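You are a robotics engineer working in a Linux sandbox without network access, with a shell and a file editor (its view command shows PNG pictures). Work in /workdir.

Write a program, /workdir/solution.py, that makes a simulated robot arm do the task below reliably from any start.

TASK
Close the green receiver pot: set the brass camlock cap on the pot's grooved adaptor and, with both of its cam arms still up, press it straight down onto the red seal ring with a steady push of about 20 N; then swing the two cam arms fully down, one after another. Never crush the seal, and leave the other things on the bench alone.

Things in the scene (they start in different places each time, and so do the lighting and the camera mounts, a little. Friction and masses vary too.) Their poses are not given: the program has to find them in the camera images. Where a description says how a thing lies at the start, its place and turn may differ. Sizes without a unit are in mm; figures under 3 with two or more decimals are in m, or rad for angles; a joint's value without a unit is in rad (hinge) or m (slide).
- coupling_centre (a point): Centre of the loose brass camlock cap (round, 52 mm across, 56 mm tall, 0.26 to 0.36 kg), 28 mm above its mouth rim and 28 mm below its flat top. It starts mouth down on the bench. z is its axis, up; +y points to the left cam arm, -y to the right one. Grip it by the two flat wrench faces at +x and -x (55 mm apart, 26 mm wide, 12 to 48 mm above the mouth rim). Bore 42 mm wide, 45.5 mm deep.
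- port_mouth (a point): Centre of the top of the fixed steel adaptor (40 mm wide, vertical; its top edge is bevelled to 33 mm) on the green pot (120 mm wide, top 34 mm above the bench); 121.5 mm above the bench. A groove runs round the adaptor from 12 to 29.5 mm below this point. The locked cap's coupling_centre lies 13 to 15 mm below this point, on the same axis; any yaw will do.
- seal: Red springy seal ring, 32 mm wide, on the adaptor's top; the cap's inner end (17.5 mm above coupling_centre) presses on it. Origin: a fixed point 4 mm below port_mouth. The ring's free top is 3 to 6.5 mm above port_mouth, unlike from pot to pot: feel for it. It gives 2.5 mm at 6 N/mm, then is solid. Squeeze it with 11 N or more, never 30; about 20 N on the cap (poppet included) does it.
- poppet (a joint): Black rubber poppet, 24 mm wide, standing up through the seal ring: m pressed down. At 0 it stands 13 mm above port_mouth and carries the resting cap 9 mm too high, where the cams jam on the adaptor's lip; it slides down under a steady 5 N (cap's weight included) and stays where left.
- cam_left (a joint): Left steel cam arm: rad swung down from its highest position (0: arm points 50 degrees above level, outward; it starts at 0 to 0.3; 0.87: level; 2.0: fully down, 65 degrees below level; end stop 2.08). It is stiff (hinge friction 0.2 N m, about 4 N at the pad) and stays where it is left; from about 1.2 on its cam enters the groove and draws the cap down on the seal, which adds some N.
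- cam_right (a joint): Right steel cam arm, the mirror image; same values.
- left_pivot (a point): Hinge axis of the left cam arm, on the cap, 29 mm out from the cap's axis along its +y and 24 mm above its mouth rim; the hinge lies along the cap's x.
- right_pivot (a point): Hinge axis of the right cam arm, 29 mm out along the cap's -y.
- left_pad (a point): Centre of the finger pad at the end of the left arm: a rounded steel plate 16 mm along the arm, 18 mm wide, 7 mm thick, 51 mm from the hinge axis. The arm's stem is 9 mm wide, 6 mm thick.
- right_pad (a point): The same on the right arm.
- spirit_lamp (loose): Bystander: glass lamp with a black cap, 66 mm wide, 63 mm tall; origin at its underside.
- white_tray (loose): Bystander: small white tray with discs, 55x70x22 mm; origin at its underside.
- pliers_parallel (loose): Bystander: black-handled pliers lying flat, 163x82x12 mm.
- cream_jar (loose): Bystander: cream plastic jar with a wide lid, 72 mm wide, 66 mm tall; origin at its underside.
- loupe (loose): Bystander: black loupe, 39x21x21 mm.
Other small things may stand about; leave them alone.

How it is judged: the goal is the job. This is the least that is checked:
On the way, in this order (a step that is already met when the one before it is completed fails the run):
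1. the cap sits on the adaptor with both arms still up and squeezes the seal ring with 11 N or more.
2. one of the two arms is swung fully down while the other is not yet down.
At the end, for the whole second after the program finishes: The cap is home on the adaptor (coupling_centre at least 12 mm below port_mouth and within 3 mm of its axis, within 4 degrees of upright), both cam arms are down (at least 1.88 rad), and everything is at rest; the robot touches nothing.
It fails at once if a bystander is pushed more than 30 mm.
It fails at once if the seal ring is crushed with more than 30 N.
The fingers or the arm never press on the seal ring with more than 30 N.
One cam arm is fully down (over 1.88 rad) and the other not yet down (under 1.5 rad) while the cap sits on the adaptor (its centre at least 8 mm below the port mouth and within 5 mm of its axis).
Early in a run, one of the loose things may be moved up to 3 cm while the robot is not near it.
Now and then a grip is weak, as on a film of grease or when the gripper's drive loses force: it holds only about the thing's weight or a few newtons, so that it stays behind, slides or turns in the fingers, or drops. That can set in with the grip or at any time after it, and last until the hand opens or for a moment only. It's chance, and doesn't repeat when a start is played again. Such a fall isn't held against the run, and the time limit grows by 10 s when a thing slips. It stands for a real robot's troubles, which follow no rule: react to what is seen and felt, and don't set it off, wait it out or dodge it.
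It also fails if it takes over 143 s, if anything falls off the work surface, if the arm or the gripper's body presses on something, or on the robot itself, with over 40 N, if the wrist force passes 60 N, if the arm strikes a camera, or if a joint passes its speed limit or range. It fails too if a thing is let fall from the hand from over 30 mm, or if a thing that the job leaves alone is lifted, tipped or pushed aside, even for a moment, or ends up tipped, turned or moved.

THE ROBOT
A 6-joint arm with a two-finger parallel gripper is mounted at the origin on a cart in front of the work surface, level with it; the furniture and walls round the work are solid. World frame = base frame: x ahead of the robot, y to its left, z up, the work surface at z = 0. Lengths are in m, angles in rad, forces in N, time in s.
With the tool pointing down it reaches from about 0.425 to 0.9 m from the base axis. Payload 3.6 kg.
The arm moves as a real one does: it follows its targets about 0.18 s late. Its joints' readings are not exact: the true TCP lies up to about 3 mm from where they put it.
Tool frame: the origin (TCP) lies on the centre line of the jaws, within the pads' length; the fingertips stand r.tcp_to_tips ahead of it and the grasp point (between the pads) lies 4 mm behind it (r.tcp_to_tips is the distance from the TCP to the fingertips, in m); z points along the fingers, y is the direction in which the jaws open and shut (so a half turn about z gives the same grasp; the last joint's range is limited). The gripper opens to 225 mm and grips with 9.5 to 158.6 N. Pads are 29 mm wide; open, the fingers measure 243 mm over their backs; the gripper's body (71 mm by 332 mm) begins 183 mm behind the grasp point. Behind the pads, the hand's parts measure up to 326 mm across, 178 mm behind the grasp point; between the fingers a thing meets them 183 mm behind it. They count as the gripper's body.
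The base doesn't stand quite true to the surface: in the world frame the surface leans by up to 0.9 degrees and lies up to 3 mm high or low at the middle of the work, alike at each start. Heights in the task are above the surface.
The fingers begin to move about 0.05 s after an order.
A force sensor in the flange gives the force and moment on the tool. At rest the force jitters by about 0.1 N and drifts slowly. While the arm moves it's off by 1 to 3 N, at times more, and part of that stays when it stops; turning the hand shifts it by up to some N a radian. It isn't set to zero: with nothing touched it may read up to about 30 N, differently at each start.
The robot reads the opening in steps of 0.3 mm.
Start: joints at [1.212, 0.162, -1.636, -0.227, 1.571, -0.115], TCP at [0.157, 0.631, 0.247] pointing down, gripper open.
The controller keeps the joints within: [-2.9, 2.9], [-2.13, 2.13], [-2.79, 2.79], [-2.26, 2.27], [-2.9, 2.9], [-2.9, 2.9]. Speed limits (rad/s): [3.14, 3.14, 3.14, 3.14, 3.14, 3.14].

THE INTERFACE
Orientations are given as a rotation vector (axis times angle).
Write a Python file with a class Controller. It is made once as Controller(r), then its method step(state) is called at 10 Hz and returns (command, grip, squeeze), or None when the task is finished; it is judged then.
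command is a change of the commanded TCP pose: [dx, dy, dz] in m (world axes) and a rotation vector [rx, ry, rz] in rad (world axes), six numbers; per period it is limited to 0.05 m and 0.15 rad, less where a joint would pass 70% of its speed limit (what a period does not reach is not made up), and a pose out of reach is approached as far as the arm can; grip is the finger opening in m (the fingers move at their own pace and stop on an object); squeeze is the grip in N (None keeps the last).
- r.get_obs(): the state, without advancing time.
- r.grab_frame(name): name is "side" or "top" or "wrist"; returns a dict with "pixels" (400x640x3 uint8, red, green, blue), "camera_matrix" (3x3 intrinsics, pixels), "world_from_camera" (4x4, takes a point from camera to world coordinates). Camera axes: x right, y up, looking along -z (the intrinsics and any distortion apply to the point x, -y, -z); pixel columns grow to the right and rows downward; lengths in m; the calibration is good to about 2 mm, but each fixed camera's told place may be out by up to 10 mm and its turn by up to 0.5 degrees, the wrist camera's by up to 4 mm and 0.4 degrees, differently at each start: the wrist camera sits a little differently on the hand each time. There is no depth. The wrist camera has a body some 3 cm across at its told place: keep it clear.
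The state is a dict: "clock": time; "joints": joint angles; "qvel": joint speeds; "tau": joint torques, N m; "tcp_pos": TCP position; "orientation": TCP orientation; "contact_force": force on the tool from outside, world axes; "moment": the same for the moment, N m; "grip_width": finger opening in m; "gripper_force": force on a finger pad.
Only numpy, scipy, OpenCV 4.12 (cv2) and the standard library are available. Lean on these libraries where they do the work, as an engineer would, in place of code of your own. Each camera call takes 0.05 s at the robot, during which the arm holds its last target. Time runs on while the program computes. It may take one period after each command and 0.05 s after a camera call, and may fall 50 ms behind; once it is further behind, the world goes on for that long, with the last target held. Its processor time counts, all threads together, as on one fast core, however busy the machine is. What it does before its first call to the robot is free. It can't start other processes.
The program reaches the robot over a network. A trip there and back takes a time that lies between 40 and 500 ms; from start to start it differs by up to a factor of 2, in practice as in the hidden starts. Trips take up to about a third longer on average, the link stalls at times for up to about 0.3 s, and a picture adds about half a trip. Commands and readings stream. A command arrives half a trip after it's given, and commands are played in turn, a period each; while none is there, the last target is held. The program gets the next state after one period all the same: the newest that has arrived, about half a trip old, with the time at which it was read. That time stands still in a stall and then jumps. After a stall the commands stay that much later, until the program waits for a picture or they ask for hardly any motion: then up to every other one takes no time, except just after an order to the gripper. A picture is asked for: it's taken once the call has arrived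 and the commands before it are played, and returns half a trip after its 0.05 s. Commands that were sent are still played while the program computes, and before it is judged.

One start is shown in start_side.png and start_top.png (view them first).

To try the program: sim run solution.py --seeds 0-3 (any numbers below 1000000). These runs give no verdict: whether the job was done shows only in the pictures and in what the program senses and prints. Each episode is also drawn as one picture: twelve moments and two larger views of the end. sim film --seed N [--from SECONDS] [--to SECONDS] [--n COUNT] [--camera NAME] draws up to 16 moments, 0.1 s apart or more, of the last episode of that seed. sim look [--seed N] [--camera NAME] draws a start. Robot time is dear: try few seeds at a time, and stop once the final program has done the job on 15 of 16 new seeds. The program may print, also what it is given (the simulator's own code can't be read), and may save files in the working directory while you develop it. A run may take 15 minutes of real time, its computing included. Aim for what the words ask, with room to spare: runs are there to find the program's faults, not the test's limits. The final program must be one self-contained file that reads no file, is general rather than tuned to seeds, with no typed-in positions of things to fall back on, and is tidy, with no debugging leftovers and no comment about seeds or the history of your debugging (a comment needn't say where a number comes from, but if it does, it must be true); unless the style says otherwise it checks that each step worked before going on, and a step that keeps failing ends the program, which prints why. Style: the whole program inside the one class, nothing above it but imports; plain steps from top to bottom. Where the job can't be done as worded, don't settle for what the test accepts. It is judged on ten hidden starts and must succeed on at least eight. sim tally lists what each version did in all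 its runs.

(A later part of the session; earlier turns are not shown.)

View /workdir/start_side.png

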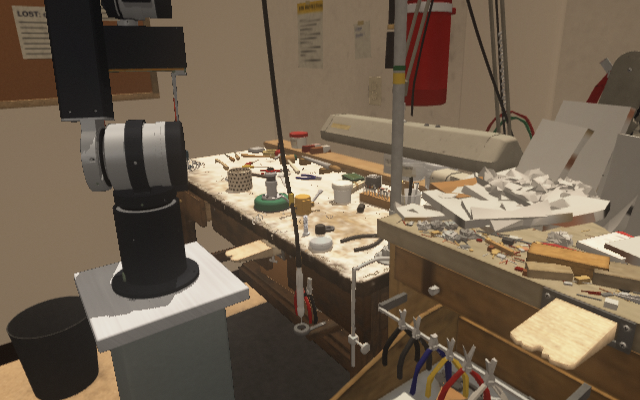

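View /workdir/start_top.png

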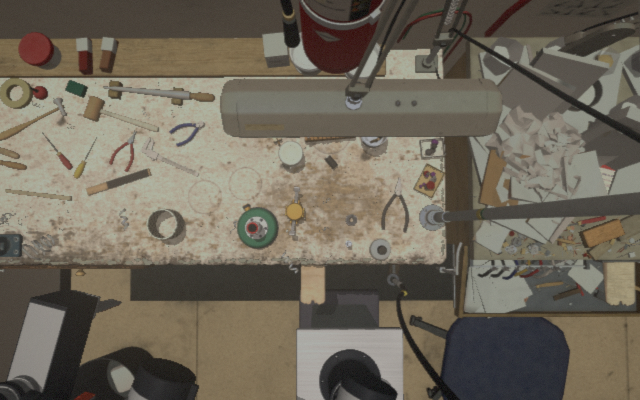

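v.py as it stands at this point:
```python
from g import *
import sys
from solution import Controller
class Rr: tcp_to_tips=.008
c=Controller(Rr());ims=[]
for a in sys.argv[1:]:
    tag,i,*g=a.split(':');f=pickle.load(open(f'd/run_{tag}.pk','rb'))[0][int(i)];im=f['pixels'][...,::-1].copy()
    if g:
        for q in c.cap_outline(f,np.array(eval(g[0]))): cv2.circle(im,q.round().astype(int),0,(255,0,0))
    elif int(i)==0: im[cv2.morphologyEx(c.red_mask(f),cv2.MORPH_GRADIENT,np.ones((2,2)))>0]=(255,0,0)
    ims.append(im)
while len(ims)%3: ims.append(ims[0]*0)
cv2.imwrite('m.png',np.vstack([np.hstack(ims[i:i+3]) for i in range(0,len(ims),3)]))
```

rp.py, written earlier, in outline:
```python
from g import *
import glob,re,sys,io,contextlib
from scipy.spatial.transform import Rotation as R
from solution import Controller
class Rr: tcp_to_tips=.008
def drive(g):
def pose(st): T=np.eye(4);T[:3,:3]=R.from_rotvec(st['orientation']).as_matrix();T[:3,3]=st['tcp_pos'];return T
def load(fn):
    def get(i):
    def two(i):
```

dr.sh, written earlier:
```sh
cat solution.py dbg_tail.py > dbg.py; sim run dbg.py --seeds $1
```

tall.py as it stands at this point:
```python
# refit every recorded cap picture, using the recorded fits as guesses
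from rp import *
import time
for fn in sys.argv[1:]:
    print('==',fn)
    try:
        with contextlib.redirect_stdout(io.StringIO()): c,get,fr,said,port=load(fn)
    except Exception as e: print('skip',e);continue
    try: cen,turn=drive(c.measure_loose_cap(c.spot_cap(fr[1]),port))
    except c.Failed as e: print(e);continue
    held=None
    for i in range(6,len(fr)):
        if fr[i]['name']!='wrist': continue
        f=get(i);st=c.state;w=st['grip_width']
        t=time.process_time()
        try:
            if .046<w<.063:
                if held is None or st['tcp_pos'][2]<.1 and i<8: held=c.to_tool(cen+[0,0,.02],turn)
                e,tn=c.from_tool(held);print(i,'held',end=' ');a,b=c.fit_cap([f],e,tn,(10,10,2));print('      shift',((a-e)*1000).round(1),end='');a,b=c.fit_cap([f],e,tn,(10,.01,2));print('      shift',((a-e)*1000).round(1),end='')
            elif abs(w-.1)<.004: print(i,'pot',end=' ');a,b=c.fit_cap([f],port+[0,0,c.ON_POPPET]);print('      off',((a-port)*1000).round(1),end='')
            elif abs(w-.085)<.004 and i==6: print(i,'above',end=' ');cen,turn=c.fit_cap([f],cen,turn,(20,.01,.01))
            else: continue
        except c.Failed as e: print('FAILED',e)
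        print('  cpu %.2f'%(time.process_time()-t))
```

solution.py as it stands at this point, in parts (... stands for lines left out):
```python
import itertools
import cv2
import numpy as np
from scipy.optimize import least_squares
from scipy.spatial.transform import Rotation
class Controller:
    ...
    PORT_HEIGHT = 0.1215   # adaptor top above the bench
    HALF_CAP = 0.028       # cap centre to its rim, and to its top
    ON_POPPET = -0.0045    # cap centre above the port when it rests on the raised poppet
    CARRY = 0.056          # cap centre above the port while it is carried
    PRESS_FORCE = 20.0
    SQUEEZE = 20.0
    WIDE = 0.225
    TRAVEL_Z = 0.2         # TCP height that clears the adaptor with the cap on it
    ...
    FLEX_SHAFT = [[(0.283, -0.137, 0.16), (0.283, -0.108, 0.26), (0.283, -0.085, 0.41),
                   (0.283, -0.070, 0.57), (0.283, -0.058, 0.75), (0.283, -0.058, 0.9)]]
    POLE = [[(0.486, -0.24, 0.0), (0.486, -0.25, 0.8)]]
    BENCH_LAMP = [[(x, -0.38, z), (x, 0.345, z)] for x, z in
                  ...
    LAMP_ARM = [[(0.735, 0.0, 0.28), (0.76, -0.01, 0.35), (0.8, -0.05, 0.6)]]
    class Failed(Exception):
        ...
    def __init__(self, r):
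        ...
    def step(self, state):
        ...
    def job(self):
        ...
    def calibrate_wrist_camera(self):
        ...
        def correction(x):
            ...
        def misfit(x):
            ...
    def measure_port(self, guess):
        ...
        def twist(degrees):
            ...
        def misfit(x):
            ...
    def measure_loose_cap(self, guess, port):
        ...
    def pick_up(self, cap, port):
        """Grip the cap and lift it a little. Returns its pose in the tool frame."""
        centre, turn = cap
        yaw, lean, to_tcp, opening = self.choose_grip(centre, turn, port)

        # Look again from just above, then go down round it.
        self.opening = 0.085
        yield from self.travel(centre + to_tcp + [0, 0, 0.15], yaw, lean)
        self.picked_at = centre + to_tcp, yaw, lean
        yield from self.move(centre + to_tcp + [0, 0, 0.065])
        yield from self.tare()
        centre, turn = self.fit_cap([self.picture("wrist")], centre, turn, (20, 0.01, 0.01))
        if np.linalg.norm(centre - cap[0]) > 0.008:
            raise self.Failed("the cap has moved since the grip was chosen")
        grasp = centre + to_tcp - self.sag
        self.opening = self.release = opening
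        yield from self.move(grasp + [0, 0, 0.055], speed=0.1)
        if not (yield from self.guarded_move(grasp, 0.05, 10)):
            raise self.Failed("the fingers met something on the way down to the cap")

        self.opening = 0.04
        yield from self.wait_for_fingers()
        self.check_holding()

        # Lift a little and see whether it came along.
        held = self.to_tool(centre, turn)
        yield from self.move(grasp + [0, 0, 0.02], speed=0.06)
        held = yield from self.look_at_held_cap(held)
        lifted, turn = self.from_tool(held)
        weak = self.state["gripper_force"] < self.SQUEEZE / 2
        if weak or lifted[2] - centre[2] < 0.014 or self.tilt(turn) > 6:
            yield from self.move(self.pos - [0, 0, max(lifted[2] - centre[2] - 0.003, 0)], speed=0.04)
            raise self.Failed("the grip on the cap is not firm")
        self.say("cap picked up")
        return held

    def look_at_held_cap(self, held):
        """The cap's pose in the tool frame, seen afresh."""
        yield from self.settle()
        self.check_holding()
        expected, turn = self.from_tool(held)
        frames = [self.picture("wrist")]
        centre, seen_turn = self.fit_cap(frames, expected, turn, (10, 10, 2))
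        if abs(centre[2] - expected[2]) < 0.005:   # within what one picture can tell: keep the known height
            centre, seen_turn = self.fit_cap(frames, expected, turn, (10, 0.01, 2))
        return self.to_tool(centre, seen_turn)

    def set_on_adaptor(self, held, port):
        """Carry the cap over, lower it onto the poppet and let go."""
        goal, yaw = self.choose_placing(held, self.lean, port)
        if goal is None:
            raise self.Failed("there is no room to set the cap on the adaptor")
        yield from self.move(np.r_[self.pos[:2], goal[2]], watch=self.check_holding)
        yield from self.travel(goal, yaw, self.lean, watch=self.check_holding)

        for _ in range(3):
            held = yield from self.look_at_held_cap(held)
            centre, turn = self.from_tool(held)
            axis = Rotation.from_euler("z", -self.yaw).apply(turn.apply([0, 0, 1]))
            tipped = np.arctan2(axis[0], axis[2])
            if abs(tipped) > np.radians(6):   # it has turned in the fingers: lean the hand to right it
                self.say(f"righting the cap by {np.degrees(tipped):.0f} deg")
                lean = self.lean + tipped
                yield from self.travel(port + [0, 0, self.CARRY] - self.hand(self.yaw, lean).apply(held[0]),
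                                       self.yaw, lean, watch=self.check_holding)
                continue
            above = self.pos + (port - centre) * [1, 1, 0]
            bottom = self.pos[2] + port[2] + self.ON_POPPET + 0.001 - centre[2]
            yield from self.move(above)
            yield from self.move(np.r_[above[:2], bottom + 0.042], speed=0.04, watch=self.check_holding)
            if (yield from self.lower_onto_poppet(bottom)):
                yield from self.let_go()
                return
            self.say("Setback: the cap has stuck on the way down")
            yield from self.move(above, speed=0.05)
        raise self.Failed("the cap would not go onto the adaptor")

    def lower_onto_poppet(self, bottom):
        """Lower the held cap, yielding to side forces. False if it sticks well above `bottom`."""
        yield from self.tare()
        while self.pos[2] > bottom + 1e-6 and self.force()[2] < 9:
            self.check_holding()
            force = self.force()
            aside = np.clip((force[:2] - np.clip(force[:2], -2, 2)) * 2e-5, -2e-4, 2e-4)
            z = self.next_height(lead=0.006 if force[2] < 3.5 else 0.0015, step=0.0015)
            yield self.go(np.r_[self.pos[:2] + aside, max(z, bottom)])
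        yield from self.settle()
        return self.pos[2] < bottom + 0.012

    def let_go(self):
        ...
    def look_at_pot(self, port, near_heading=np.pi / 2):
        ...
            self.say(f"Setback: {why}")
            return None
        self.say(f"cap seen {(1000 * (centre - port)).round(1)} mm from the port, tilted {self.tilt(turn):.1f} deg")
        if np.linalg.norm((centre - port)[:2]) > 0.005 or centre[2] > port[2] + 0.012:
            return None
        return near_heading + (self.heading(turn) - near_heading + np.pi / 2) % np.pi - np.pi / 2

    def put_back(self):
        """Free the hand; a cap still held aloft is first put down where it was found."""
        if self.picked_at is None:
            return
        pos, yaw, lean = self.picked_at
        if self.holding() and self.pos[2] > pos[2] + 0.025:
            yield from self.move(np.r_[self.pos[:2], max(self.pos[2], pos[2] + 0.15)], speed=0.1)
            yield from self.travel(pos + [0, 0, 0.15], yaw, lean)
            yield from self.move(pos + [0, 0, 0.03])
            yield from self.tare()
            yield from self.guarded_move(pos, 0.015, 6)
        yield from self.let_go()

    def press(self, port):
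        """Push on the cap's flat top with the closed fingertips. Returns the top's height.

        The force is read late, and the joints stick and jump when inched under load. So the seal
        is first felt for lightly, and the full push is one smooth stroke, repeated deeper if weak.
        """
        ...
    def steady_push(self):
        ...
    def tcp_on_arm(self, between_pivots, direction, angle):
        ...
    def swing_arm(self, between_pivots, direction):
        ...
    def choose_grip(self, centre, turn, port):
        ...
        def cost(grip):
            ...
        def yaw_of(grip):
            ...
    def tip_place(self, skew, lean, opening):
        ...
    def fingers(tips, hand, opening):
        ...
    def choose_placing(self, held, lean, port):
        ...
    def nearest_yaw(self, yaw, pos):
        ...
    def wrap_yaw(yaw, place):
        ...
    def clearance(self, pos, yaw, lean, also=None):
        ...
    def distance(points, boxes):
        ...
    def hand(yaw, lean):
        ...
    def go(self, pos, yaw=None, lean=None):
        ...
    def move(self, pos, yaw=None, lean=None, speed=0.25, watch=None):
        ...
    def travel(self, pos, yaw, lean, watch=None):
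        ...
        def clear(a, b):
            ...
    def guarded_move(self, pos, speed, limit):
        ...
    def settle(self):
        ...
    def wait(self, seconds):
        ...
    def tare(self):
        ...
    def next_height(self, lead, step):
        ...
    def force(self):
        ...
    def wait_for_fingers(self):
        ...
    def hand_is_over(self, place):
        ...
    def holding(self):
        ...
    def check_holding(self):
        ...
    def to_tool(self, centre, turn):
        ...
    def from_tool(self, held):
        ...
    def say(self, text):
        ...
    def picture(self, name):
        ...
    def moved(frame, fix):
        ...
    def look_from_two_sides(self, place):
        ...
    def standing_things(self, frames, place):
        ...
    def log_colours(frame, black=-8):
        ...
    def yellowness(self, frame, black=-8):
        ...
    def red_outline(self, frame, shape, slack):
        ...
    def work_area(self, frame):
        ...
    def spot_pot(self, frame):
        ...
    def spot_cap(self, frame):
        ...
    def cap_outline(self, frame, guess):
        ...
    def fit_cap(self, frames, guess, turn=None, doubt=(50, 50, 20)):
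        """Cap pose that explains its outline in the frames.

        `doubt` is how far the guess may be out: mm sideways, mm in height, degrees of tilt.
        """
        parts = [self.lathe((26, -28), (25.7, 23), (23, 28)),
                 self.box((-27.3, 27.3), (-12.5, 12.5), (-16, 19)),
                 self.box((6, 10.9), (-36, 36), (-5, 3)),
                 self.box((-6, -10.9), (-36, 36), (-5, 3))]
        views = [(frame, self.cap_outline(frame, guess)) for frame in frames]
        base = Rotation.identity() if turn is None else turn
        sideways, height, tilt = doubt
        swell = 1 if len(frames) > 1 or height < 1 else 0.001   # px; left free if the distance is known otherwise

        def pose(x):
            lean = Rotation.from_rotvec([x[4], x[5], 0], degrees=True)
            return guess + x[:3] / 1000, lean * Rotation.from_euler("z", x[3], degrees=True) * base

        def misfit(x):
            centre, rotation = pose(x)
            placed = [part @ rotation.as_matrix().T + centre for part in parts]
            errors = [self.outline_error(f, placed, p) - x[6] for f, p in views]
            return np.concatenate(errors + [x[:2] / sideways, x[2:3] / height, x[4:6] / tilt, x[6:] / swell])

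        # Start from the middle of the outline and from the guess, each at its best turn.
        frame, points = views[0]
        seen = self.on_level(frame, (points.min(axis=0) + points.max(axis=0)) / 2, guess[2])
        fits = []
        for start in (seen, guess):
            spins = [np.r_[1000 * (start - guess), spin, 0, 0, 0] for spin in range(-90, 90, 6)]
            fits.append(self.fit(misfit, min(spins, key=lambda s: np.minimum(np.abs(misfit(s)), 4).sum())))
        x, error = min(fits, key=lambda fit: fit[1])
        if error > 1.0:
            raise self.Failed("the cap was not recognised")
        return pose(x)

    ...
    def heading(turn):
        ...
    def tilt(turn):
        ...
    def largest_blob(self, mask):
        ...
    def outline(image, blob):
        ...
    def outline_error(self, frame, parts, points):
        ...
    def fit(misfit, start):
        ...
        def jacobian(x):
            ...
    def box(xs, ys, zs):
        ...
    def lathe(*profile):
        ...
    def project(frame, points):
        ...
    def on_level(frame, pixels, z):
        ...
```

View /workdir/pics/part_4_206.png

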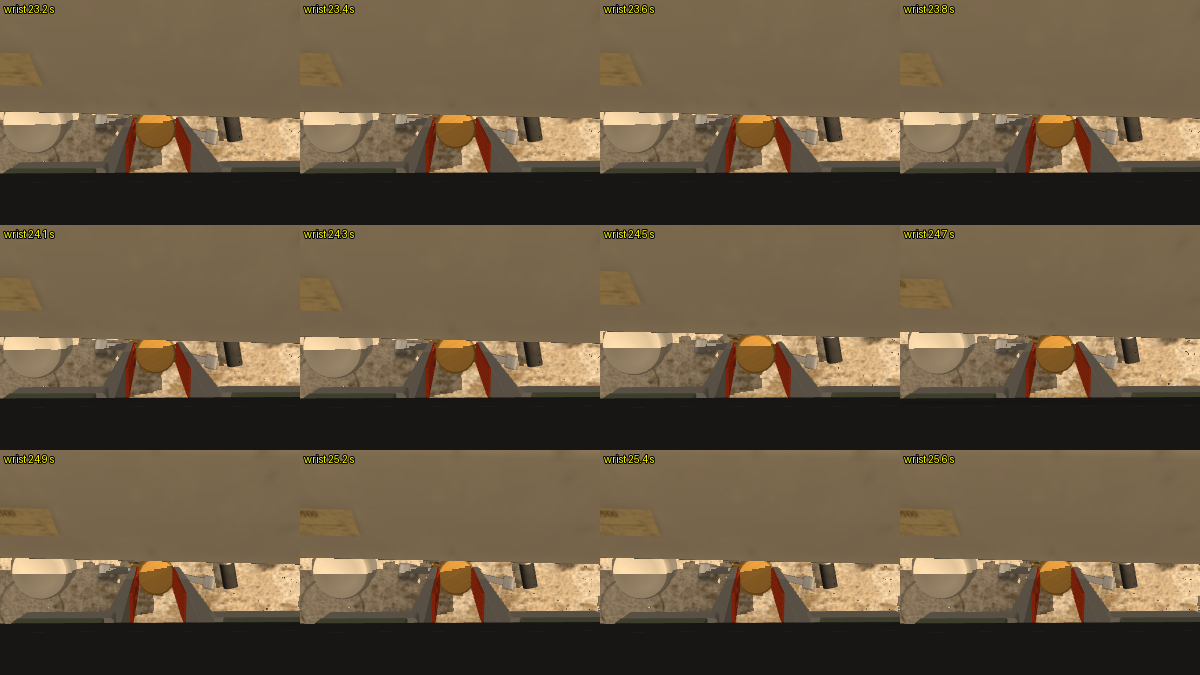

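```bash
cd /workdir && bash dr.sh 206 2>&1 | cut -c1-150
```

```text
seed 206: ran (89.96 s, 0.65 s of it while the program computed)
  peaks (forces smoothed over 0.04 s; joint_speed as a share of its limit): {'wrist_N': 21.84, 'joint_speed': 0.2}
  printed:
       8.1 s  port found at [0.475 0.338 0.124]
      13.8 s  cap found at [0.652 0.121 0.028], arms along 82 deg
      13.8 s  grip: -80 deg off the wrench faces, hand leaning 5 deg
      25.3 s  cap picked up
      45.3 s  cap seen [-0.2 -0.6 -5.8] mm from the port, tilted 1.1 deg
      62.1 s  pressed with 17.7 N, cap top 12.3 mm above the port
      72.8 s  arm swung to 2.13 rad, pushing back with 5.5 N
      84.0 s  arm swung to 2.12 rad, pushing back with 5.4 N
      87.5 s  cap seen [ -0.   -0.3 -13.6] mm from the port, tilted 1.2 deg
      87.5 s  cap locked
    dump 17.435
seed 206 drawn, picture: /workdir/pics/film_51_206.png
1 run
```

```bash
cd /workdir && sim run solution.py --seeds 208-211 2>&1 | cut -c1-160 | tee f3.txt
```

```text
seed 208: ran (92.15 s, 0.42 s of it while the program computed)
  peaks (forces smoothed over 0.04 s; joint_speed as a share of its limit): {'wrist_N': 20.53, 'joint_speed': 0.37}
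  printed:
       7.8 s  port found at [0.465 0.374 0.126]
      13.8 s  cap found at [0.472 0.133 0.028], arms along 138 deg
      13.8 s  grip: 0 deg off the wrench faces, hand leaning 0 deg
      25.3 s  cap picked up
      46.4 s  cap seen [-0.9  0.1 -9.4] mm from the port, tilted 1.2 deg
      64.0 s  pressed with 17.3 N, cap top 11.6 mm above the port
      74.8 s  arm swung to 2.13 rad, pushing back with 5.4 N
      85.9 s  arm swung to 2.13 rad, pushing back with 7.5 N
      89.7 s  cap seen [  0.2  -0.  -14.7] mm from the port, tilted 0.8 deg
      89.7 s  cap locked
seed 209: ran (91.83 s, 0.43 s of it while the program computed)
  peaks (forces smoothed over 0.04 s; joint_speed as a share of its limit): {'wrist_N': 23.46, 'joint_speed': 0.42}
  printed:
       8.2 s  port found at [0.503 0.244 0.124]
      14.1 s  cap found at [0.515 0.039 0.027], arms along 103 deg
      14.1 s  grip: 0 deg off the wrench faces, hand leaning 15 deg
      26.3 s  cap picked up
      47.0 s  cap seen [-0.7  0.4 -7.5] mm from the port, tilted 1.2 deg
      64.2 s  pressed with 19.7 N, cap top 11.3 mm above the port
      74.8 s  arm swung to 2.13 rad, pushing back with 4.8 N
      86.1 s  arm swung to 2.11 rad, pushing back with 5.8 N
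      89.4 s  cap seen [  0.1   0.2 -14.2] mm from the port, tilted 1.3 deg
      89.4 s  cap locked
seed 210: ran (98.96 s, 0.59 s of it while the program computed)
  peaks (forces smoothed over 0.04 s; joint_speed as a share of its limit): {'wrist_N': 21.54, 'joint_speed': 0.4}
  printed:
       7.1 s  port found at [0.456 0.457 0.128]
      12.4 s  cap found at [0.422 0.259 0.031], arms along -45 deg
      12.4 s  grip: 0 deg off the wrench faces, hand leaning 0 deg
      22.8 s  cap picked up
      33.2 s  Setback: the cap has stuck on the way down
      50.8 s  cap seen [-1.1  1.1 -9.7] mm from the port, tilted 0.4 deg
      69.2 s  pressed with 18.5 N, cap top 11.7 mm above the port
      81.0 s  arm swung to 2.12 rad, pushing back with 5.7 N
      93.6 s  arm swung to 2.13 rad, pushing back with 9.9 N
      96.8 s  cap seen [ -0.4   0.3 -18.1] mm from the port, tilted 1.1 deg
      96.8 s  cap locked
seed 211: ran (92.54 s, 0.48 s of it while the program computed)
  peaks (forces smoothed over 0.04 s; joint_speed as a share of its limit): {'wrist_N': 20.49, 'joint_speed': 0.44}
  printed:
       8.4 s  port found at [0.449 0.319 0.124]
      14.3 s  cap found at [0.616 0.264 0.03 ], arms along 129 deg
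      14.3 s  grip: 0 deg off the wrench faces, hand leaning 20 deg
      26.5 s  cap picked up
      47.7 s  cap seen [-0.8  0.5 -6.4] mm from the port, tilted 1.0 deg
      64.4 s  pressed with 17.3 N, cap top 12.4 mm above the port
      75.0 s  arm swung to 2.12 rad, pushing back with 5.6 N
      86.5 s  arm swung to 2.12 rad, pushing back with 7.5 N
      89.9 s  cap seen [  0.1  -0.3 -14.1] mm from the port, tilted 1.1 deg
      89.9 s  cap locked
seed 208 drawn, picture: /workdir/pics/film_55_208.png
seed 209 drawn, picture: /workdir/pics/film_55_209.png
seed 210 drawn, picture: /workdir/pics/film_55_210.png
seed 211 drawn, picture: /workdir/pics/film_55_211.png
4 run
```

```bash
cd /workdir && sim film --seed 210 --from 27 --to 36 --n 12 --camera wrist
```

```bash
cd /workdir && sim run solution.py --seeds 212-215 2>&1 | cut -c1-160 | tee f4.txt; ls -t pics/part* | head -1
```

```text
picture: /workdir/pics/part_5_210.png
```

```text
seed 212: ran (81.99 s, 0.45 s of it while the program computed)
  peaks (forces smoothed over 0.04 s; joint_speed as a share of its limit): {'wrist_N': 22.86, 'joint_speed': 0.37}
  printed:
       6.8 s  port found at [0.445 0.365 0.126]
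      11.6 s  cap found at [0.491 0.183 0.028], arms along 70 deg
      11.6 s  grip: 0 deg off the wrench faces, hand leaning 0 deg
      22.3 s  cap picked up
      40.0 s  cap seen [-0.4  0.7 -9.2] mm from the port, tilted 1.0 deg
      55.6 s  pressed with 19.5 N, cap top 11.0 mm above the port
      65.7 s  arm swung to 2.13 rad, pushing back with 5.2 N
      76.5 s  arm swung to 2.13 rad, pushing back with 6.5 N
      79.9 s  cap seen [ -0.8  -0.7 -17.6] mm from the port, tilted 1.1 deg
      79.9 s  cap locked
seed 213: ran (106.84 s, 0.74 s of it while the program computed)
  peaks (forces smoothed over 0.04 s; joint_speed as a share of its limit): {'wrist_N': 21.0, 'joint_speed': 0.39}
  printed:
       6.6 s  port found at [0.515 0.442 0.126]
      11.4 s  cap found at [0.445 0.209 0.029], arms along 46 deg
      11.4 s  grip: 0 deg off the wrench faces, hand leaning 0 deg
      21.8 s  cap picked up
      23.4 s  Setback: the cap is not in the fingers
      29.8 s  cap found at [0.447 0.209 0.029], arms along 46 deg
      29.8 s  grip: 0 deg off the wrench faces, hand leaning 0 deg
      40.1 s  cap picked up
      58.0 s  cap seen [ 1.1  0.1 -9.1] mm from the port, tilted 0.7 deg
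      76.9 s  pressed with 18.0 N, cap top 11.8 mm above the port
      90.6 s  arm swung to 2.13 rad, pushing back with 5.7 N
     101.5 s  arm swung to 2.12 rad, pushing back with 9.4 N
     104.6 s  cap seen [ -0.3  -0.5 -16. ] mm from the port, tilted 0.7 deg
     104.6 s  cap locked
seed 214: stopped at 39.56 s: the force at the wrist passed 60 N (39.56 s, 0.58 s of it while the program computed)
  peaks (forces smoothed over 0.04 s; joint_speed as a share of its limit): {'wrist_N': 61.2, 'joint_speed': 0.17}
  printed:
       7.1 s  port found at [0.56  0.385 0.126]
      11.5 s  cap found at [0.55  0.153 0.027], arms along 81 deg
      11.5 s  grip: 90 deg off the wrench faces, hand leaning 0 deg
      21.7 s  Setback: the grip on the cap is not firm
      28.2 s  cap found at [0.55  0.154 0.027], arms along 81 deg
      28.2 s  grip: 90 deg off the wrench faces, hand leaning 0 deg
      39.3 s  Setback: the grip on the cap is not firm
seed 215: ran (90.55 s, 0.57 s of it while the program computed)
  peaks (forces smoothed over 0.04 s; joint_speed as a share of its limit): {'wrist_N': 21.48, 'joint_speed': 0.45}
  printed:
       7.6 s  port found at [0.569 0.361 0.127]
      12.8 s  cap found at [0.531 0.152 0.028], arms along 112 deg
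      12.8 s  grip: 0 deg off the wrench faces, hand leaning 20 deg
      24.2 s  cap picked up
      44.1 s  cap seen [-0.5  0.3 -7.1] mm from the port, tilted 0.8 deg
      63.8 s  pressed with 18.8 N, cap top 11.2 mm above the port
      74.2 s  arm swung to 2.13 rad, pushing back with 5.4 N
      85.1 s  arm swung to 2.11 rad, pushing back with 8.4 N
      88.2 s  cap seen [  0.3   0.5 -14.3] mm from the port, tilted 0.5 deg
      88.2 s  cap locked
seed 212 drawn, picture: /workdir/pics/film_59_212.png
seed 213 drawn, picture: /workdir/pics/film_59_213.png
seed 214 drawn, picture: /workdir/pics/film_59_214.png
seed 215 drawn, picture: /workdir/pics/film_59_215.png
4 run
pics/part_5_210.png
```

```bash
cd /workdir && sim film --seed 214 --from 35.5 --to 39.56 --n 12 --camera wrist
```

View /workdir/pics/part_5_210.png

```text
picture: /workdir/pics/part_6_214.png
```

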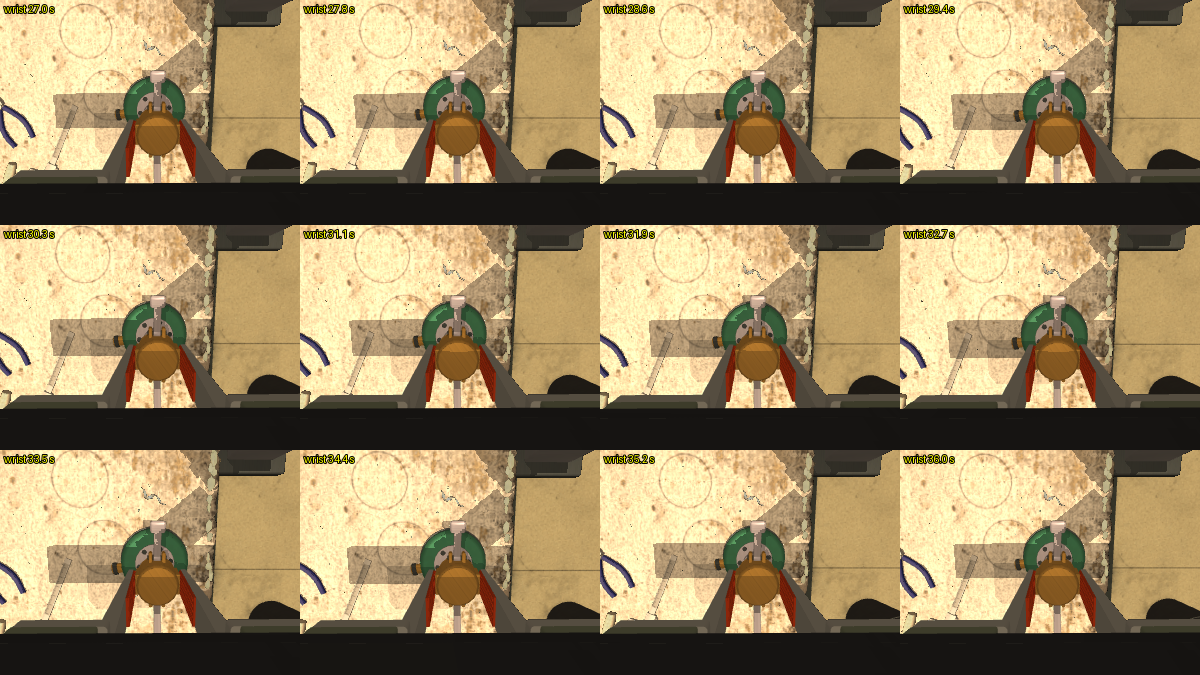

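View /workdir/pics/part_6_214.png

```bash
cd /workdir && cat >> dbg_tail.py <<'E'
    def fit_cap(s,frames,guess,turn=None,doubt=(50,50,20)):
        c,t=super().fit_cap(frames,guess,turn,doubt)
        s.say(f"cap at {c.round(4)}, heading {np.degrees(s.heading(t)):.1f}, tilt {s.tilt(t):.1f}, axis {np.degrees(t.apply([0,0,1])[:2]).round(1)} shift {((c-guess)*1000).round(1)}")
        return c,t
E
touch stop_early; bash dr.sh 214 | cut -c1-170 | grep -v '^ *File\|\^\^'; rm stop_early
```

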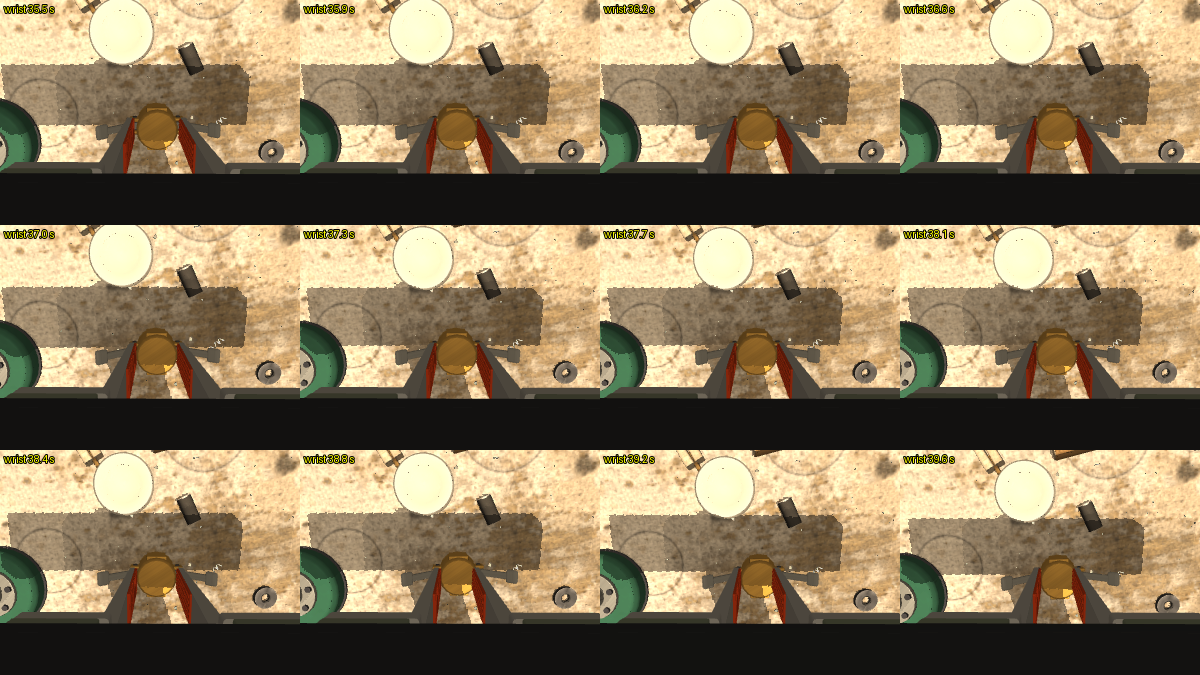

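```text
seed 214: ran (24.36 s, 0.25 s of it while the program computed)
  peaks (forces smoothed over 0.04 s; joint_speed as a share of its limit): {'wrist_N': 5.06, 'joint_speed': 0.17}
  printed:
       7.1 s  port found at [0.56  0.385 0.126]
      11.5 s  cap at [0.55   0.1534 0.0267], heading 81.3, tilt 0.0, axis [ 0. -0.] shift [-19.4   8.1  -1.3]
      11.5 s  cap found at [0.55  0.153 0.027], arms along 81 deg
      11.5 s  grip: 90 deg off the wrench faces, hand leaning 0 deg
      14.9 s  cap at [0.5498 0.1536 0.0267], heading 81.5, tilt 0.0, axis [ 0. -0.] shift [-0.2  0.2 -0. ]
      20.8 s  cap at [0.5458 0.1538 0.0322], heading 170.1, tilt 6.5, axis [-6.5 -0.4] shift [ -3.9   0.3 -14.2]
      21.7 s  Setback: the grip on the cap is not firm
    Traceback (most recent call last):
    program.Controller.Failed: the grip on the cap is not firm
    
    During handling of the above exception, another exception occurred:
    
    Traceback (most recent call last):
    SystemError: stop early
    
    dump -14.732
seed 214 drawn, picture: /workdir/pics/film_60_214.png
1 run
```

```bash
cd /workdir && python3 v.py -14.732:7:.55,.153,.047 -14.732:6:.55,.153,.027 && python3 - <<'E'
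import cv2
im=cv2.imread('/workdir/m.png');cv2.imwrite('/workdir/m.png',np.hstack([cv2.resize(im[150:300,x+250:x+420],None,fx=5,fy=5,interpolation=cv2.INTER_NEAREST) for x in (0,640)])) if (np:=__import__('numpy')) else 0
E
```

View /workdir/m.png

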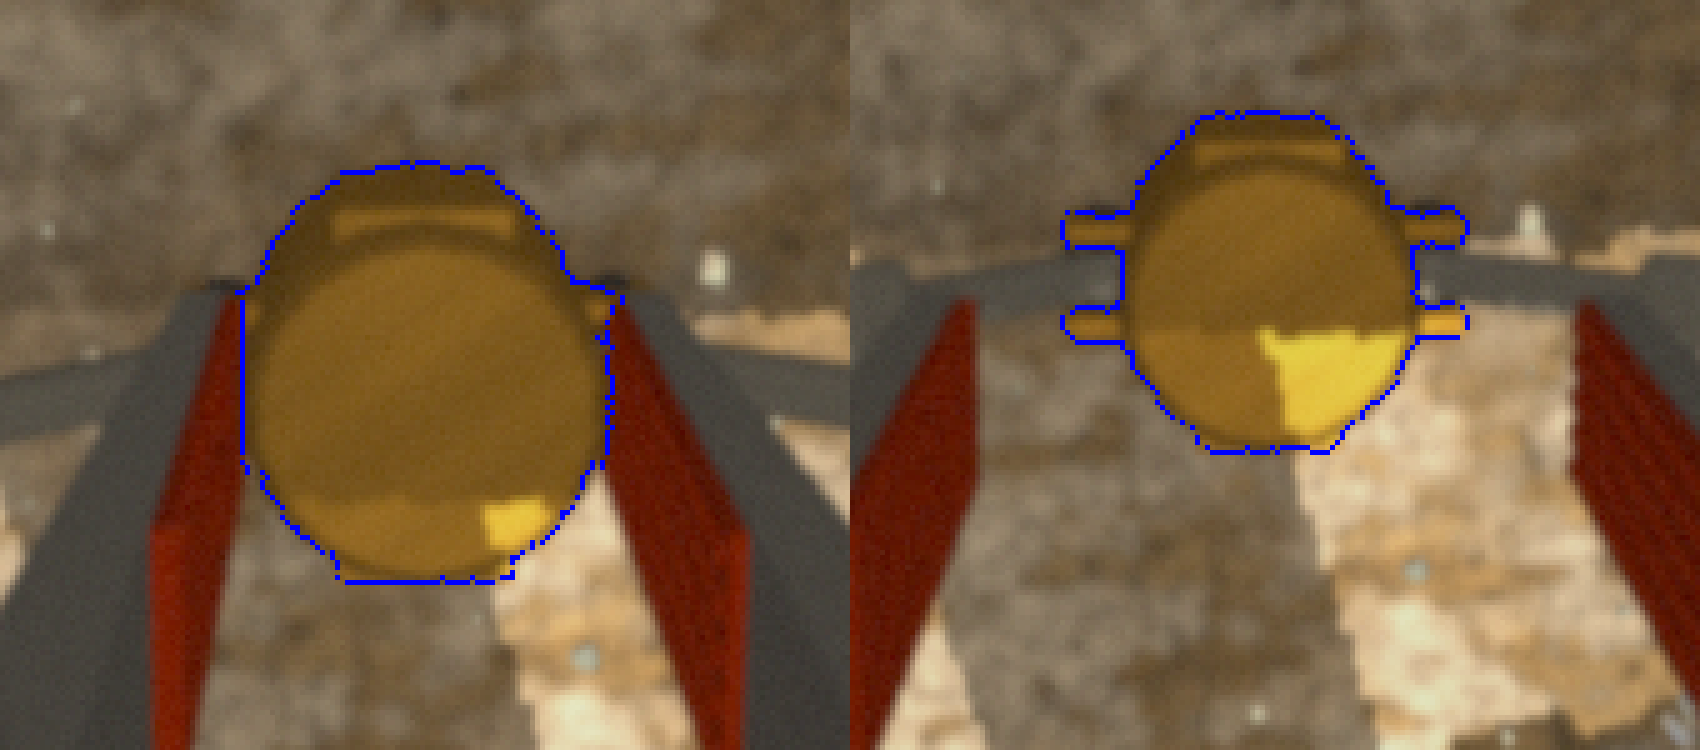

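```bash
cd /workdir && cp solution.py sol_v_prev.py && cat > e7.py <<'E'
exec(open('ed.py').read())
rep("""            yield from self.move(self.pos - [0, 0, max(lifted[2] - centre[2] - 0.003, 0)], speed=0.04)
""","")
rep("self.lower_onto_poppet(bottom)","self.lower(bottom)")
between("    def lower_onto_poppet","            force = self.force()\n",'''    def lower(self, bottom):
        """Lower the held cap by feel, yielding to side forces. False if it stops well above `bottom`."""
        yield from self.tare()
        while self.pos[2] > bottom + 1e-6 and self.force()[2] < 9 and self.holding():
''')
between("    def put_back","    def press",'''    def put_back(self):
        """Free the hand; a cap that is still held is first put down where it was found."""
        if self.picked_at is None:
            return
        pos, yaw, lean = self.picked_at
        if self.holding() and self.pos[2] > pos[2] + 0.04:
            yield from self.move(np.r_[self.pos[:2], max(self.pos[2], pos[2] + 0.15)], speed=0.1)
            yield from self.travel(pos + [0, 0, 0.15], yaw, lean)
            yield from self.move(pos + [0, 0, 0.04])
        if self.holding():
            yield from self.lower(pos[2])
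        yield from self.let_go()

''')
between("""        # Start from the middle of the outline""","""        x, error = min(fits""","""        # Start from the middle of the outline and from the guess, each at its best turn. A known turn
        # narrows the search, since fingers that hide the lugs can pass for the wrench faces.
        frame, points = views[0]
        seen = self.on_level(frame, (points.min(axis=0) + points.max(axis=0)) / 2, guess[2])
        spins = range(-90, 90, 6) if turn is None else range(-30, 31, 6)
        fits = []
        for place in (seen, guess):
            starts = [np.r_[1000 * (place - guess), spin, 0, 0, 0] for spin in spins]
            fits.append(self.fit(misfit, min(starts, key=lambda s: np.minimum(np.abs(misfit(s)), 4).sum())))
""")
save()
E
python3 e7.py; python3 -m pyflakes solution.py; sed -n '/def lower(/,/def look_at_pot/p' solution.py
cat > t2.py <<'E'
from rp import *
def fc(self,frames,guess,turn=None,doubt=(50,50,20),_f=Controller.fit_cap):
    c,t=_f(self,frames,guess,turn,doubt);print(f"h {np.degrees(self.heading(t)):.0f} tilt {self.tilt(t):.1f}",end=' ');return c,t
Controller.fit_cap=fc
exec(open('tall.py').read())
E
python3 t2.py d/run_*.pk d/old2/run_*.pk d/old/run_0.826.pk d/old/run_5.339.pk d/old/run_-7.364.pk | grep 'held\|==\|FAIL' | cut -c1-150
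```

```text
    def lower(self, bottom):
        """Lower the held cap by feel, yielding to side forces. False if it stops well above `bottom`."""
        yield from self.tare()
        while self.pos[2] > bottom + 1e-6 and self.force()[2] < 9 and self.holding():
            force = self.force()
            aside = np.clip((force[:2] - np.clip(force[:2], -2, 2)) * 2e-5, -2e-4, 2e-4)
            z = self.next_height(lead=0.006 if force[2] < 3.5 else 0.0015, step=0.0015)
            yield self.go(np.r_[self.pos[:2] + aside, max(z, bottom)])
        yield from self.settle()
        return self.pos[2] < bottom + 0.012

    def let_go(self):
        """Open the fingers a little and rise."""
        self.opening = self.release
        yield from self.wait_for_fingers()
        yield from self.move(self.pos + [0, 0, 0.02], speed=0.05)
        yield from self.move(np.r_[self.pos[:2], max(self.pos[2], self.TRAVEL_Z - 0.02)], speed=0.15)

    def look_at_pot(self, port, near_heading=np.pi / 2):
== d/run_-14.732.pk
7 held h 81 tilt 1.2       shift [ 1.  -0.2  3.3]h 81 tilt 0.9       shift [ 0.1 -0.1  0. ]  cpu 0.18
== d/run_-7.820.pk
7 held h 64 tilt 1.6       shift [ 0.2 -0.6 -0.1]h 64 tilt 1.2       shift [ 0.2 -0.6  0. ]  cpu 0.19
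8 held h 90 tilt 2.2       shift [ 0.9 -0.4  1.1]h 90 tilt 1.7       shift [ 0.6 -0.4  0. ]  cpu 0.13
== d/run_-7.897.pk
7 held h 117 tilt 1.8       shift [ 0.5 -1.2  3.3]h 117 tilt 1.3       shift [ 0.  -0.4  0. ]  cpu 0.20
8 held h 90 tilt 2.8       shift [-0.  -1.1  3.1]h 90 tilt 1.6       shift [-0.1 -0.2  0. ]  cpu 0.16
== d/run_17.435.pk
7 held h 83 tilt 2.1       shift [-0.3  0.3 -2. ]h 83 tilt 1.7       shift [0.1 0.4 0. ]  cpu 0.27
8 held h 89 tilt 3.3       shift [-0.5  1.  -2.1]h 89 tilt 3.6       shift [-0.1  1.1  0. ]  cpu 0.15
== d/run_2.193.pk
7 held h 59 tilt 1.4       shift [-0.  -0.4 -3. ]h 59 tilt 1.9       shift [-0.6  0.3  0. ]  cpu 0.23
8 held h 90 tilt 1.4       shift [ 0.6 -0.6 -4.4]h 90 tilt 1.3       shift [-0.7 -0.2 -0. ]  cpu 0.14
== d/run_7.547.pk
7 held h 66 tilt 1.2       shift [0.1 0.3 0.8]h 66 tilt 1.7       shift [0.3 0.2 0. ]  cpu 0.21
8 held h 91 tilt 3.1       shift [0.6 0.3 4.3]h 90 tilt 3.1       shift [0.8 0.3 0. ]  cpu 0.18
== d/old2/run_-3.482.pk
7 held h 116 tilt 0.5       shift [-0.5  0.1 -0.3]h 116 tilt 0.5       shift [-0.6  0.2 -0. ]  cpu 0.25
8 held h 90 tilt 0.9       shift [-0.4  0.2 -0.5]h 90 tilt 7.4       shift [-0.2 -0.9 -0. ]  cpu 0.22
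== d/old2/run_-7.897.pk
7 held h 117 tilt 1.8       shift [ 0.5 -1.   2.9]h 117 tilt 1.4       shift [ 0.1 -0.3  0. ]  cpu 0.20
8 held h 90 tilt 2.8       shift [ 0.  -1.   2.8]h 90 tilt 1.9       shift [-0.  -0.1  0. ]  cpu 0.15
== d/old2/run_5.980.pk
7 held h 59 tilt 0.5       shift [-0.1 -0.1  1. ]h 59 tilt 0.5       shift [-0.2 -0.3  0. ]  cpu 0.18
8 held h 91 tilt 0.2       shift [-0.1 -0.2  0.6]h 91 tilt 0.2       shift [-0.1 -0.4  0. ]  cpu 0.13
== d/old2/run_7.547.pk
7 held h 66 tilt 0.5       shift [-0.1  0.3  1.6]h 66 tilt 0.7       shift [0.  0.2 0. ]  cpu 0.19
8 held h 91 tilt 5.5       shift [ 0.7 -1.3  4.2]h 91 tilt 5.1       shift [ 0.9 -1.3  0. ]  cpu 0.23
12 held h 65 tilt 1.9       shift [0.5 0.4 1. ]h 65 tilt 1.9       shift [0.5 0.3 0. ]  cpu 0.14
13 held h 91 tilt 5.4       shift [ 0.6 -1.3  3.7]h 91 tilt 5.4       shift [ 1.1 -1.3  0. ]  cpu 0.22
17 held h 65 tilt 0.4       shift [-0.3  0.4  1.7]h 65 tilt 1.1       shift [0.2 0.2 0. ]  cpu 0.13
21 held h 66 tilt 2.6       shift [1.2 0.8 3.2]h 67 tilt 2.5       shift [1.1 0.7 0. ]  cpu 0.14
22 held h 90 tilt 2.7       shift [1.2 1.3 7. ]h 91 tilt 1.3       shift [1.  0.7 0. ]  cpu 0.14
== d/old/run_0.826.pk
7 held h 90 tilt 2.3       shift [ 0.1 -0.4 -2.5]h 90 tilt 2.4       shift [-0.2  0.2  0. ]  cpu 0.21
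8 held h 90 tilt 1.8       shift [-0.1 -0.2 -1.3]h 90 tilt 1.9       shift [-0.2  0.1  0. ]  cpu 0.13
== d/old/run_5.339.pk
7 held h 125 tilt 0.3       shift [-0.5  0.5  1.5]h 125 tilt 0.4       shift [-0.3  0.1 -0. ]  cpu 0.19
8 held h 100 tilt 1.4       shift [-0.   0.5  1.8]h 100 tilt 1.4       shift [-0.  0.  0.]  cpu 0.14
== d/old/run_-7.364.pk
7 held h 66 tilt 1.7       shift [-0.4  0.4 -2. ]h 66 tilt 1.7       shift [-0.   0.4 -0. ]  cpu 0.21
8 held h 91 tilt 1.9       shift [-0.1  0.5 -1.5]h 91 tilt 2.0       shift [ 0.2  0.7 -0. ]  cpu 0.14
```

```bash
cd /workdir && cat > e8.py <<'E'
exec(open('ed.py').read())
rep("""        # Start from the middle of the outline""","""        def badness(x):
            return np.minimum(np.abs(misfit(x)), 4).sum()

        # Start from the middle of the outline""")
rep("key=lambda s: np.minimum(np.abs(misfit(s)), 4).sum())","key=badness)")
rep("key=lambda fit: fit[1])","key=lambda fit: badness(fit[0]))")
save()
E
python3 e8.py;python3 t2.py d/run_*.pk d/old2/run_*.pk d/old/run_0.826.pk d/old/run_5.339.pk d/old/run_-7.364.pk d/old/run_-3.482.pk | grep 'held\|==\|FAIL\|pot' | cut -c1-150
```

```text
== d/run_-14.732.pk
7 held h 81 tilt 1.2       shift [ 1.  -0.2  3.3]h 81 tilt 0.9       shift [ 0.1 -0.1  0. ]  cpu 0.18
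== d/run_-7.820.pk
7 held h 64 tilt 1.6       shift [ 0.2 -0.6 -0.1]h 64 tilt 1.2       shift [ 0.2 -0.6  0. ]  cpu 0.20
8 held h 90 tilt 2.2       shift [ 0.9 -0.4  1.1]h 90 tilt 1.7       shift [ 0.6 -0.4  0. ]  cpu 0.14
9 pot h 90 tilt 1.2       off [ -0.5   0.1 -10.5]  cpu 0.09
10 pot h 92 tilt 1.1       off [ -0.2   0.2 -17.5]  cpu 0.09
== d/run_-7.897.pk
7 held h 117 tilt 1.8       shift [ 0.5 -1.2  3.3]h 117 tilt 1.3       shift [ 0.  -0.4  0. ]  cpu 0.20
8 held h 90 tilt 2.8       shift [-0.  -1.1  3. ]h 90 tilt 1.6       shift [-0.1 -0.2  0. ]  cpu 0.17
9 pot h 91 tilt 0.2       off [ -1.3  -0.8 -10.1]  cpu 0.07
10 pot h 91 tilt 0.6       off [ -0.3  -0.8 -17. ]  cpu 0.08
== d/run_17.435.pk
7 held h 83 tilt 2.1       shift [-0.3  0.3 -2. ]h 83 tilt 1.7       shift [0.1 0.4 0. ]  cpu 0.26
8 held h 89 tilt 3.3       shift [-0.5  1.  -2.1]h 89 tilt 3.5       shift [-0.1  1.1  0. ]  cpu 0.16
9 pot h 90 tilt 1.1       off [ 0.1 -0.8 -5. ]  cpu 0.09
10 pot h 92 tilt 1.3       off [ -0.   -0.5 -12.9]  cpu 0.09
== d/run_2.193.pk
7 held h 59 tilt 1.4       shift [-0.  -0.4 -3. ]h 59 tilt 1.9       shift [-0.6  0.3  0. ]  cpu 0.23
8 held h 90 tilt 1.4       shift [ 0.6 -0.6 -4.4]h 90 tilt 1.3       shift [-0.7 -0.2 -0. ]  cpu 0.16
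9 pot h 91 tilt 1.2       off [-0.9  0.5 -9. ]  cpu 0.07
10 pot h 92 tilt 1.0       off [ -0.4   0.1 -16.5]  cpu 0.08
== d/run_7.547.pk
7 held h 66 tilt 1.2       shift [0.1 0.3 0.8]h 66 tilt 1.7       shift [0.3 0.2 0. ]  cpu 0.20
8 held h 91 tilt 3.1       shift [0.6 0.3 4.3]h 90 tilt 2.8       shift [ 0.7  0.3 -0. ]  cpu 0.18
9 pot h 90 tilt 1.1       off [ -1.2   0.3 -10.6]  cpu 0.08
10 pot h 90 tilt 1.0       off [  0.2   0.2 -16. ]  cpu 0.08
== d/old2/run_-3.482.pk
7 held h 116 tilt 0.5       shift [-0.6  0.1 -0.3]h 116 tilt 0.6       shift [-0.6  0.2 -0. ]  cpu 0.23
8 held h 90 tilt 0.9       shift [-0.4  0.2 -0.5]h 90 tilt 7.3       shift [-0.1 -0.9 -0. ]  cpu 0.21
9 pot h 91 tilt 0.8       off [-0.6 -0.2 -8.8]  cpu 0.08
10 pot h 94 tilt 0.6       off [  0.2  -0.2 -16.4]  cpu 0.08
== d/old2/run_-7.897.pk
7 held h 117 tilt 1.8       shift [ 0.5 -1.   2.8]h 117 tilt 1.4       shift [ 0.1 -0.3  0. ]  cpu 0.18
8 held h 90 tilt 2.8       shift [ 0.  -1.   2.8]h 90 tilt 1.9       shift [-0.  -0.1  0. ]  cpu 0.15
9 pot h 91 tilt 0.1       off [-1.5 -0.4 -9.7]  cpu 0.08
10 pot h 92 tilt 0.5       off [  0.   -0.8 -15.9]  cpu 0.07
== d/old2/run_5.980.pk
7 held h 59 tilt 0.5       shift [-0.1 -0.1  1. ]h 59 tilt 0.5       shift [-0.2 -0.3  0. ]  cpu 0.19
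8 held h 91 tilt 0.2       shift [-0.1 -0.2  0.6]h 91 tilt 0.2       shift [-0.1 -0.4  0. ]  cpu 0.13
9 pot h 91 tilt 1.7       off [ 0.6 -0.7 -7.9]  cpu 0.10
10 pot h 99 tilt 1.5       off [  1.2  -1.  -15.9]  cpu 0.08
== d/old2/run_7.547.pk
7 held h 66 tilt 0.5       shift [-0.1  0.3  1.6]h 66 tilt 0.7       shift [0.  0.2 0. ]  cpu 0.20
8 held h 91 tilt 5.5       shift [ 0.7 -1.3  4.2]h 91 tilt 5.1       shift [ 0.9 -1.3  0. ]  cpu 0.23
12 held h 65 tilt 1.9       shift [0.5 0.4 1. ]h 65 tilt 1.9       shift [0.5 0.3 0. ]  cpu 0.14
13 held h 91 tilt 5.4       shift [ 0.6 -1.3  3.7]h 91 tilt 5.4       shift [ 1.1 -1.3  0. ]  cpu 0.22
17 held h 65 tilt 0.4       shift [-0.3  0.4  1.7]h 65 tilt 1.1       shift [0.2 0.2 0. ]  cpu 0.13
21 held h 66 tilt 2.6       shift [1.2 0.8 3.2]h 67 tilt 2.5       shift [1.1 0.7 0. ]  cpu 0.14
22 held h 90 tilt 2.8       shift [1.  1.3 7. ]h 91 tilt 0.9       shift [1.  0.5 0. ]  cpu 0.14
== d/old/run_0.826.pk
7 held h 90 tilt 2.3       shift [ 0.1 -0.4 -2.5]h 90 tilt 2.4       shift [-0.2  0.2  0. ]  cpu 0.20
8 held h 90 tilt 1.8       shift [-0.1 -0.2 -1.3]h 90 tilt 1.9       shift [-0.2  0.1  0. ]  cpu 0.13
9 pot h 90 tilt 0.8       off [ -1.3   0.8 -10.5]  cpu 0.08
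10 pot h 93 tilt 1.1       off [ -0.3   0.2 -16.7]  cpu 0.08
== d/old/run_5.339.pk
7 held h 125 tilt 0.3       shift [-0.5  0.5  1.5]h 125 tilt 0.4       shift [-0.3  0.1 -0. ]  cpu 0.19
8 held h 100 tilt 1.4       shift [-0.   0.5  1.8]h 100 tilt 1.4       shift [-0.  0.  0.]  cpu 0.14
9 pot h 100 tilt 0.9       off [-0.7  0.5 -9.5]  cpu 0.08
10 pot h 97 tilt 0.8       off [ -0.1   0.4 -16.4]  cpu 0.07
== d/old/run_-7.364.pk
7 held h 66 tilt 1.7       shift [-0.4  0.4 -2. ]h 66 tilt 1.7       shift [-0.   0.4 -0. ]  cpu 0.21
8 held h 91 tilt 1.9       shift [-0.1  0.5 -1.5]h 91 tilt 2.0       shift [ 0.2  0.7 -0. ]  cpu 0.14
9 pot h 90 tilt 1.3       off [ -1.1   0.2 -10.8]  cpu 0.07
10 pot h 91 tilt 1.2       off [ -0.1   0.1 -17.1]  cpu 0.07
== d/old/run_-3.482.pk
7 held h 116 tilt 0.6       shift [-0.6  0.6  0.1]h 116 tilt 0.7       shift [-0.6  0.6 -0. ]  cpu 0.26
11 held h 116 tilt 0.4       shift [-0.5  0.4  0.2]h 116 tilt 0.4       shift [-0.5  0.3 -0. ]  cpu 0.22
15 held h 115 tilt 0.5       shift [-0.5  0.5  0.2]h 115 tilt 0.5       shift [-0.5  0.4  0. ]  cpu 0.23
19 held h 116 tilt 0.8       shift [-0.3  0.1 -0. ]h 116 tilt 0.8       shift [-0.3  0.1 -0. ]  cpu 0.20
20 held h 90 tilt 1.1       shift [-0.1 -0.1 -1.2]h 90 tilt 1.1       shift [-0.2  0.3 -0. ]  cpu 0.27
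21 pot h 91 tilt 0.5       off [-0.8  0.8 -8.7]  cpu 0.07
```

```bash
cd /workdir && sed -i 's/centre, seen_turn = self.fit_cap(frames, expected, turn, (10, 0.01, 2))/centre, seen_turn = self.fit_cap(frames, expected, seen_turn, (10, 0.01, 0.01))/' solution.py && sed -i 's/a,b=c.fit_cap(\[f\],e,tn,(10,.01,2))/a,b=c.fit_cap([f],e,b,(10,.01,.01))/' tall.py && python3 t2.py d/run_*.pk d/old2/run_-3.482.pk | grep 'held\|FAIL' | cut -c1-150
# exercise the put-back path on purpose: one false alarm at the test lift, one over the pot
cat solution.py > t_pb.py; cat >> t_pb.py <<'E'
_B=Controller
class Controller(_B):
    n=0
    def look_at_held_cap(s,held):
        held=yield from super().look_at_held_cap(held)
        s.n+=1
        if s.n in (1,3): raise s.Failed('forced')
        return held
    def lower(s,b):
        ok=yield from super().lower(b)
        s.say(f'lowered: {1000*(s.pos[2]-b):.1f} mm short, force {s.force().round(1)}')
        return ok
E
sim run t_pb.py --seeds 214 | cut -c1-150
```

```text
7 held h 81 tilt 1.2       shift [ 1.  -0.2  3.3]h 81 tilt 1.2       shift [ 0.1 -0.1  0. ]  cpu 0.19
7 held h 64 tilt 1.6       shift [ 0.2 -0.6 -0.1]h 64 tilt 1.6       shift [ 0.2 -0.6  0. ]  cpu 0.19
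8 held h 90 tilt 2.2       shift [ 0.9 -0.4  1.1]h 90 tilt 2.2       shift [ 0.6 -0.4  0. ]  cpu 0.13
7 held h 117 tilt 1.8       shift [ 0.5 -1.2  3.3]h 117 tilt 1.8       shift [ 0.  -0.4  0. ]  cpu 0.19
8 held h 90 tilt 2.8       shift [-0.  -1.1  3. ]h 90 tilt 2.8       shift [-0.1 -0.1  0. ]  cpu 0.14
7 held h 83 tilt 2.1       shift [-0.3  0.3 -2. ]h 83 tilt 2.1       shift [0.  0.4 0. ]  cpu 0.25
8 held h 89 tilt 3.3       shift [-0.5  1.  -2.1]h 89 tilt 3.3       shift [-0.1  1.1  0. ]  cpu 0.15
7 held h 59 tilt 1.4       shift [-0.  -0.4 -3. ]h 59 tilt 1.4       shift [-0.6  0.3  0. ]  cpu 0.21
8 held h 90 tilt 1.4       shift [ 0.6 -0.6 -4.4]h 90 tilt 1.4       shift [-0.7 -0.2 -0. ]  cpu 0.14
7 held h 66 tilt 1.2       shift [0.1 0.3 0.8]h 66 tilt 1.2       shift [0.1 0.3 0. ]  cpu 0.20
8 held h 91 tilt 3.1       shift [0.6 0.3 4.3]h 90 tilt 3.1       shift [0.8 0.2 0. ]  cpu 0.16
7 held h 116 tilt 0.5       shift [-0.6  0.1 -0.3]h 116 tilt 0.5       shift [-0.6  0.2 -0. ]  cpu 0.21
8 held h 90 tilt 0.9       shift [-0.4  0.2 -0.5]h 90 tilt 0.9       shift [-0.4  0.4  0. ]  cpu 0.21
seed 214: ran (131.79 s, 1.06 s of it while the program computed)
  peaks (forces smoothed over 0.04 s; joint_speed as a share of its limit): {'wrist_N': 21.54, 'joint_speed': 0.2}
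  printed:
       7.1 s  port found at [0.56  0.385 0.126]
      11.5 s  cap found at [0.55  0.153 0.027], arms along 81 deg
      11.5 s  grip: 90 deg off the wrench faces, hand leaning 0 deg
      20.8 s  Setback: forced
      25.3 s  lowered: 0.0 mm short, force [0.3 0.3 0.6]
      32.2 s  cap found at [0.55  0.154 0.027], arms along 81 deg
      32.2 s  grip: 90 deg off the wrench faces, hand leaning 0 deg
      41.6 s  cap picked up
      45.8 s  Setback: forced
      55.6 s  lowered: 0.0 mm short, force [-0.  -0.4  0.2]
      62.5 s  cap found at [0.55  0.155 0.027], arms along 81 deg
      62.5 s  grip: 90 deg off the wrench faces, hand leaning 0 deg
      72.1 s  cap picked up
      84.4 s  lowered: 0.0 mm short, force [-0.1  0.2 -0. ]
      87.4 s  cap seen [-0.6 -0.1 -8.3] mm from the port, tilted 0.7 deg
     105.8 s  pressed with 18.2 N, cap top 11.7 mm above the port
     115.9 s  arm swung to 2.12 rad, pushing back with 5.9 N
     126.6 s  arm swung to 2.13 rad, pushing back with 5.2 N
     129.8 s  cap seen [ -0.2  -0.5 -14.7] mm from the port, tilted 0.6 deg
     129.8 s  cap locked
seed 214 drawn, picture: /workdir/pics/film_61_214.png
1 run
```

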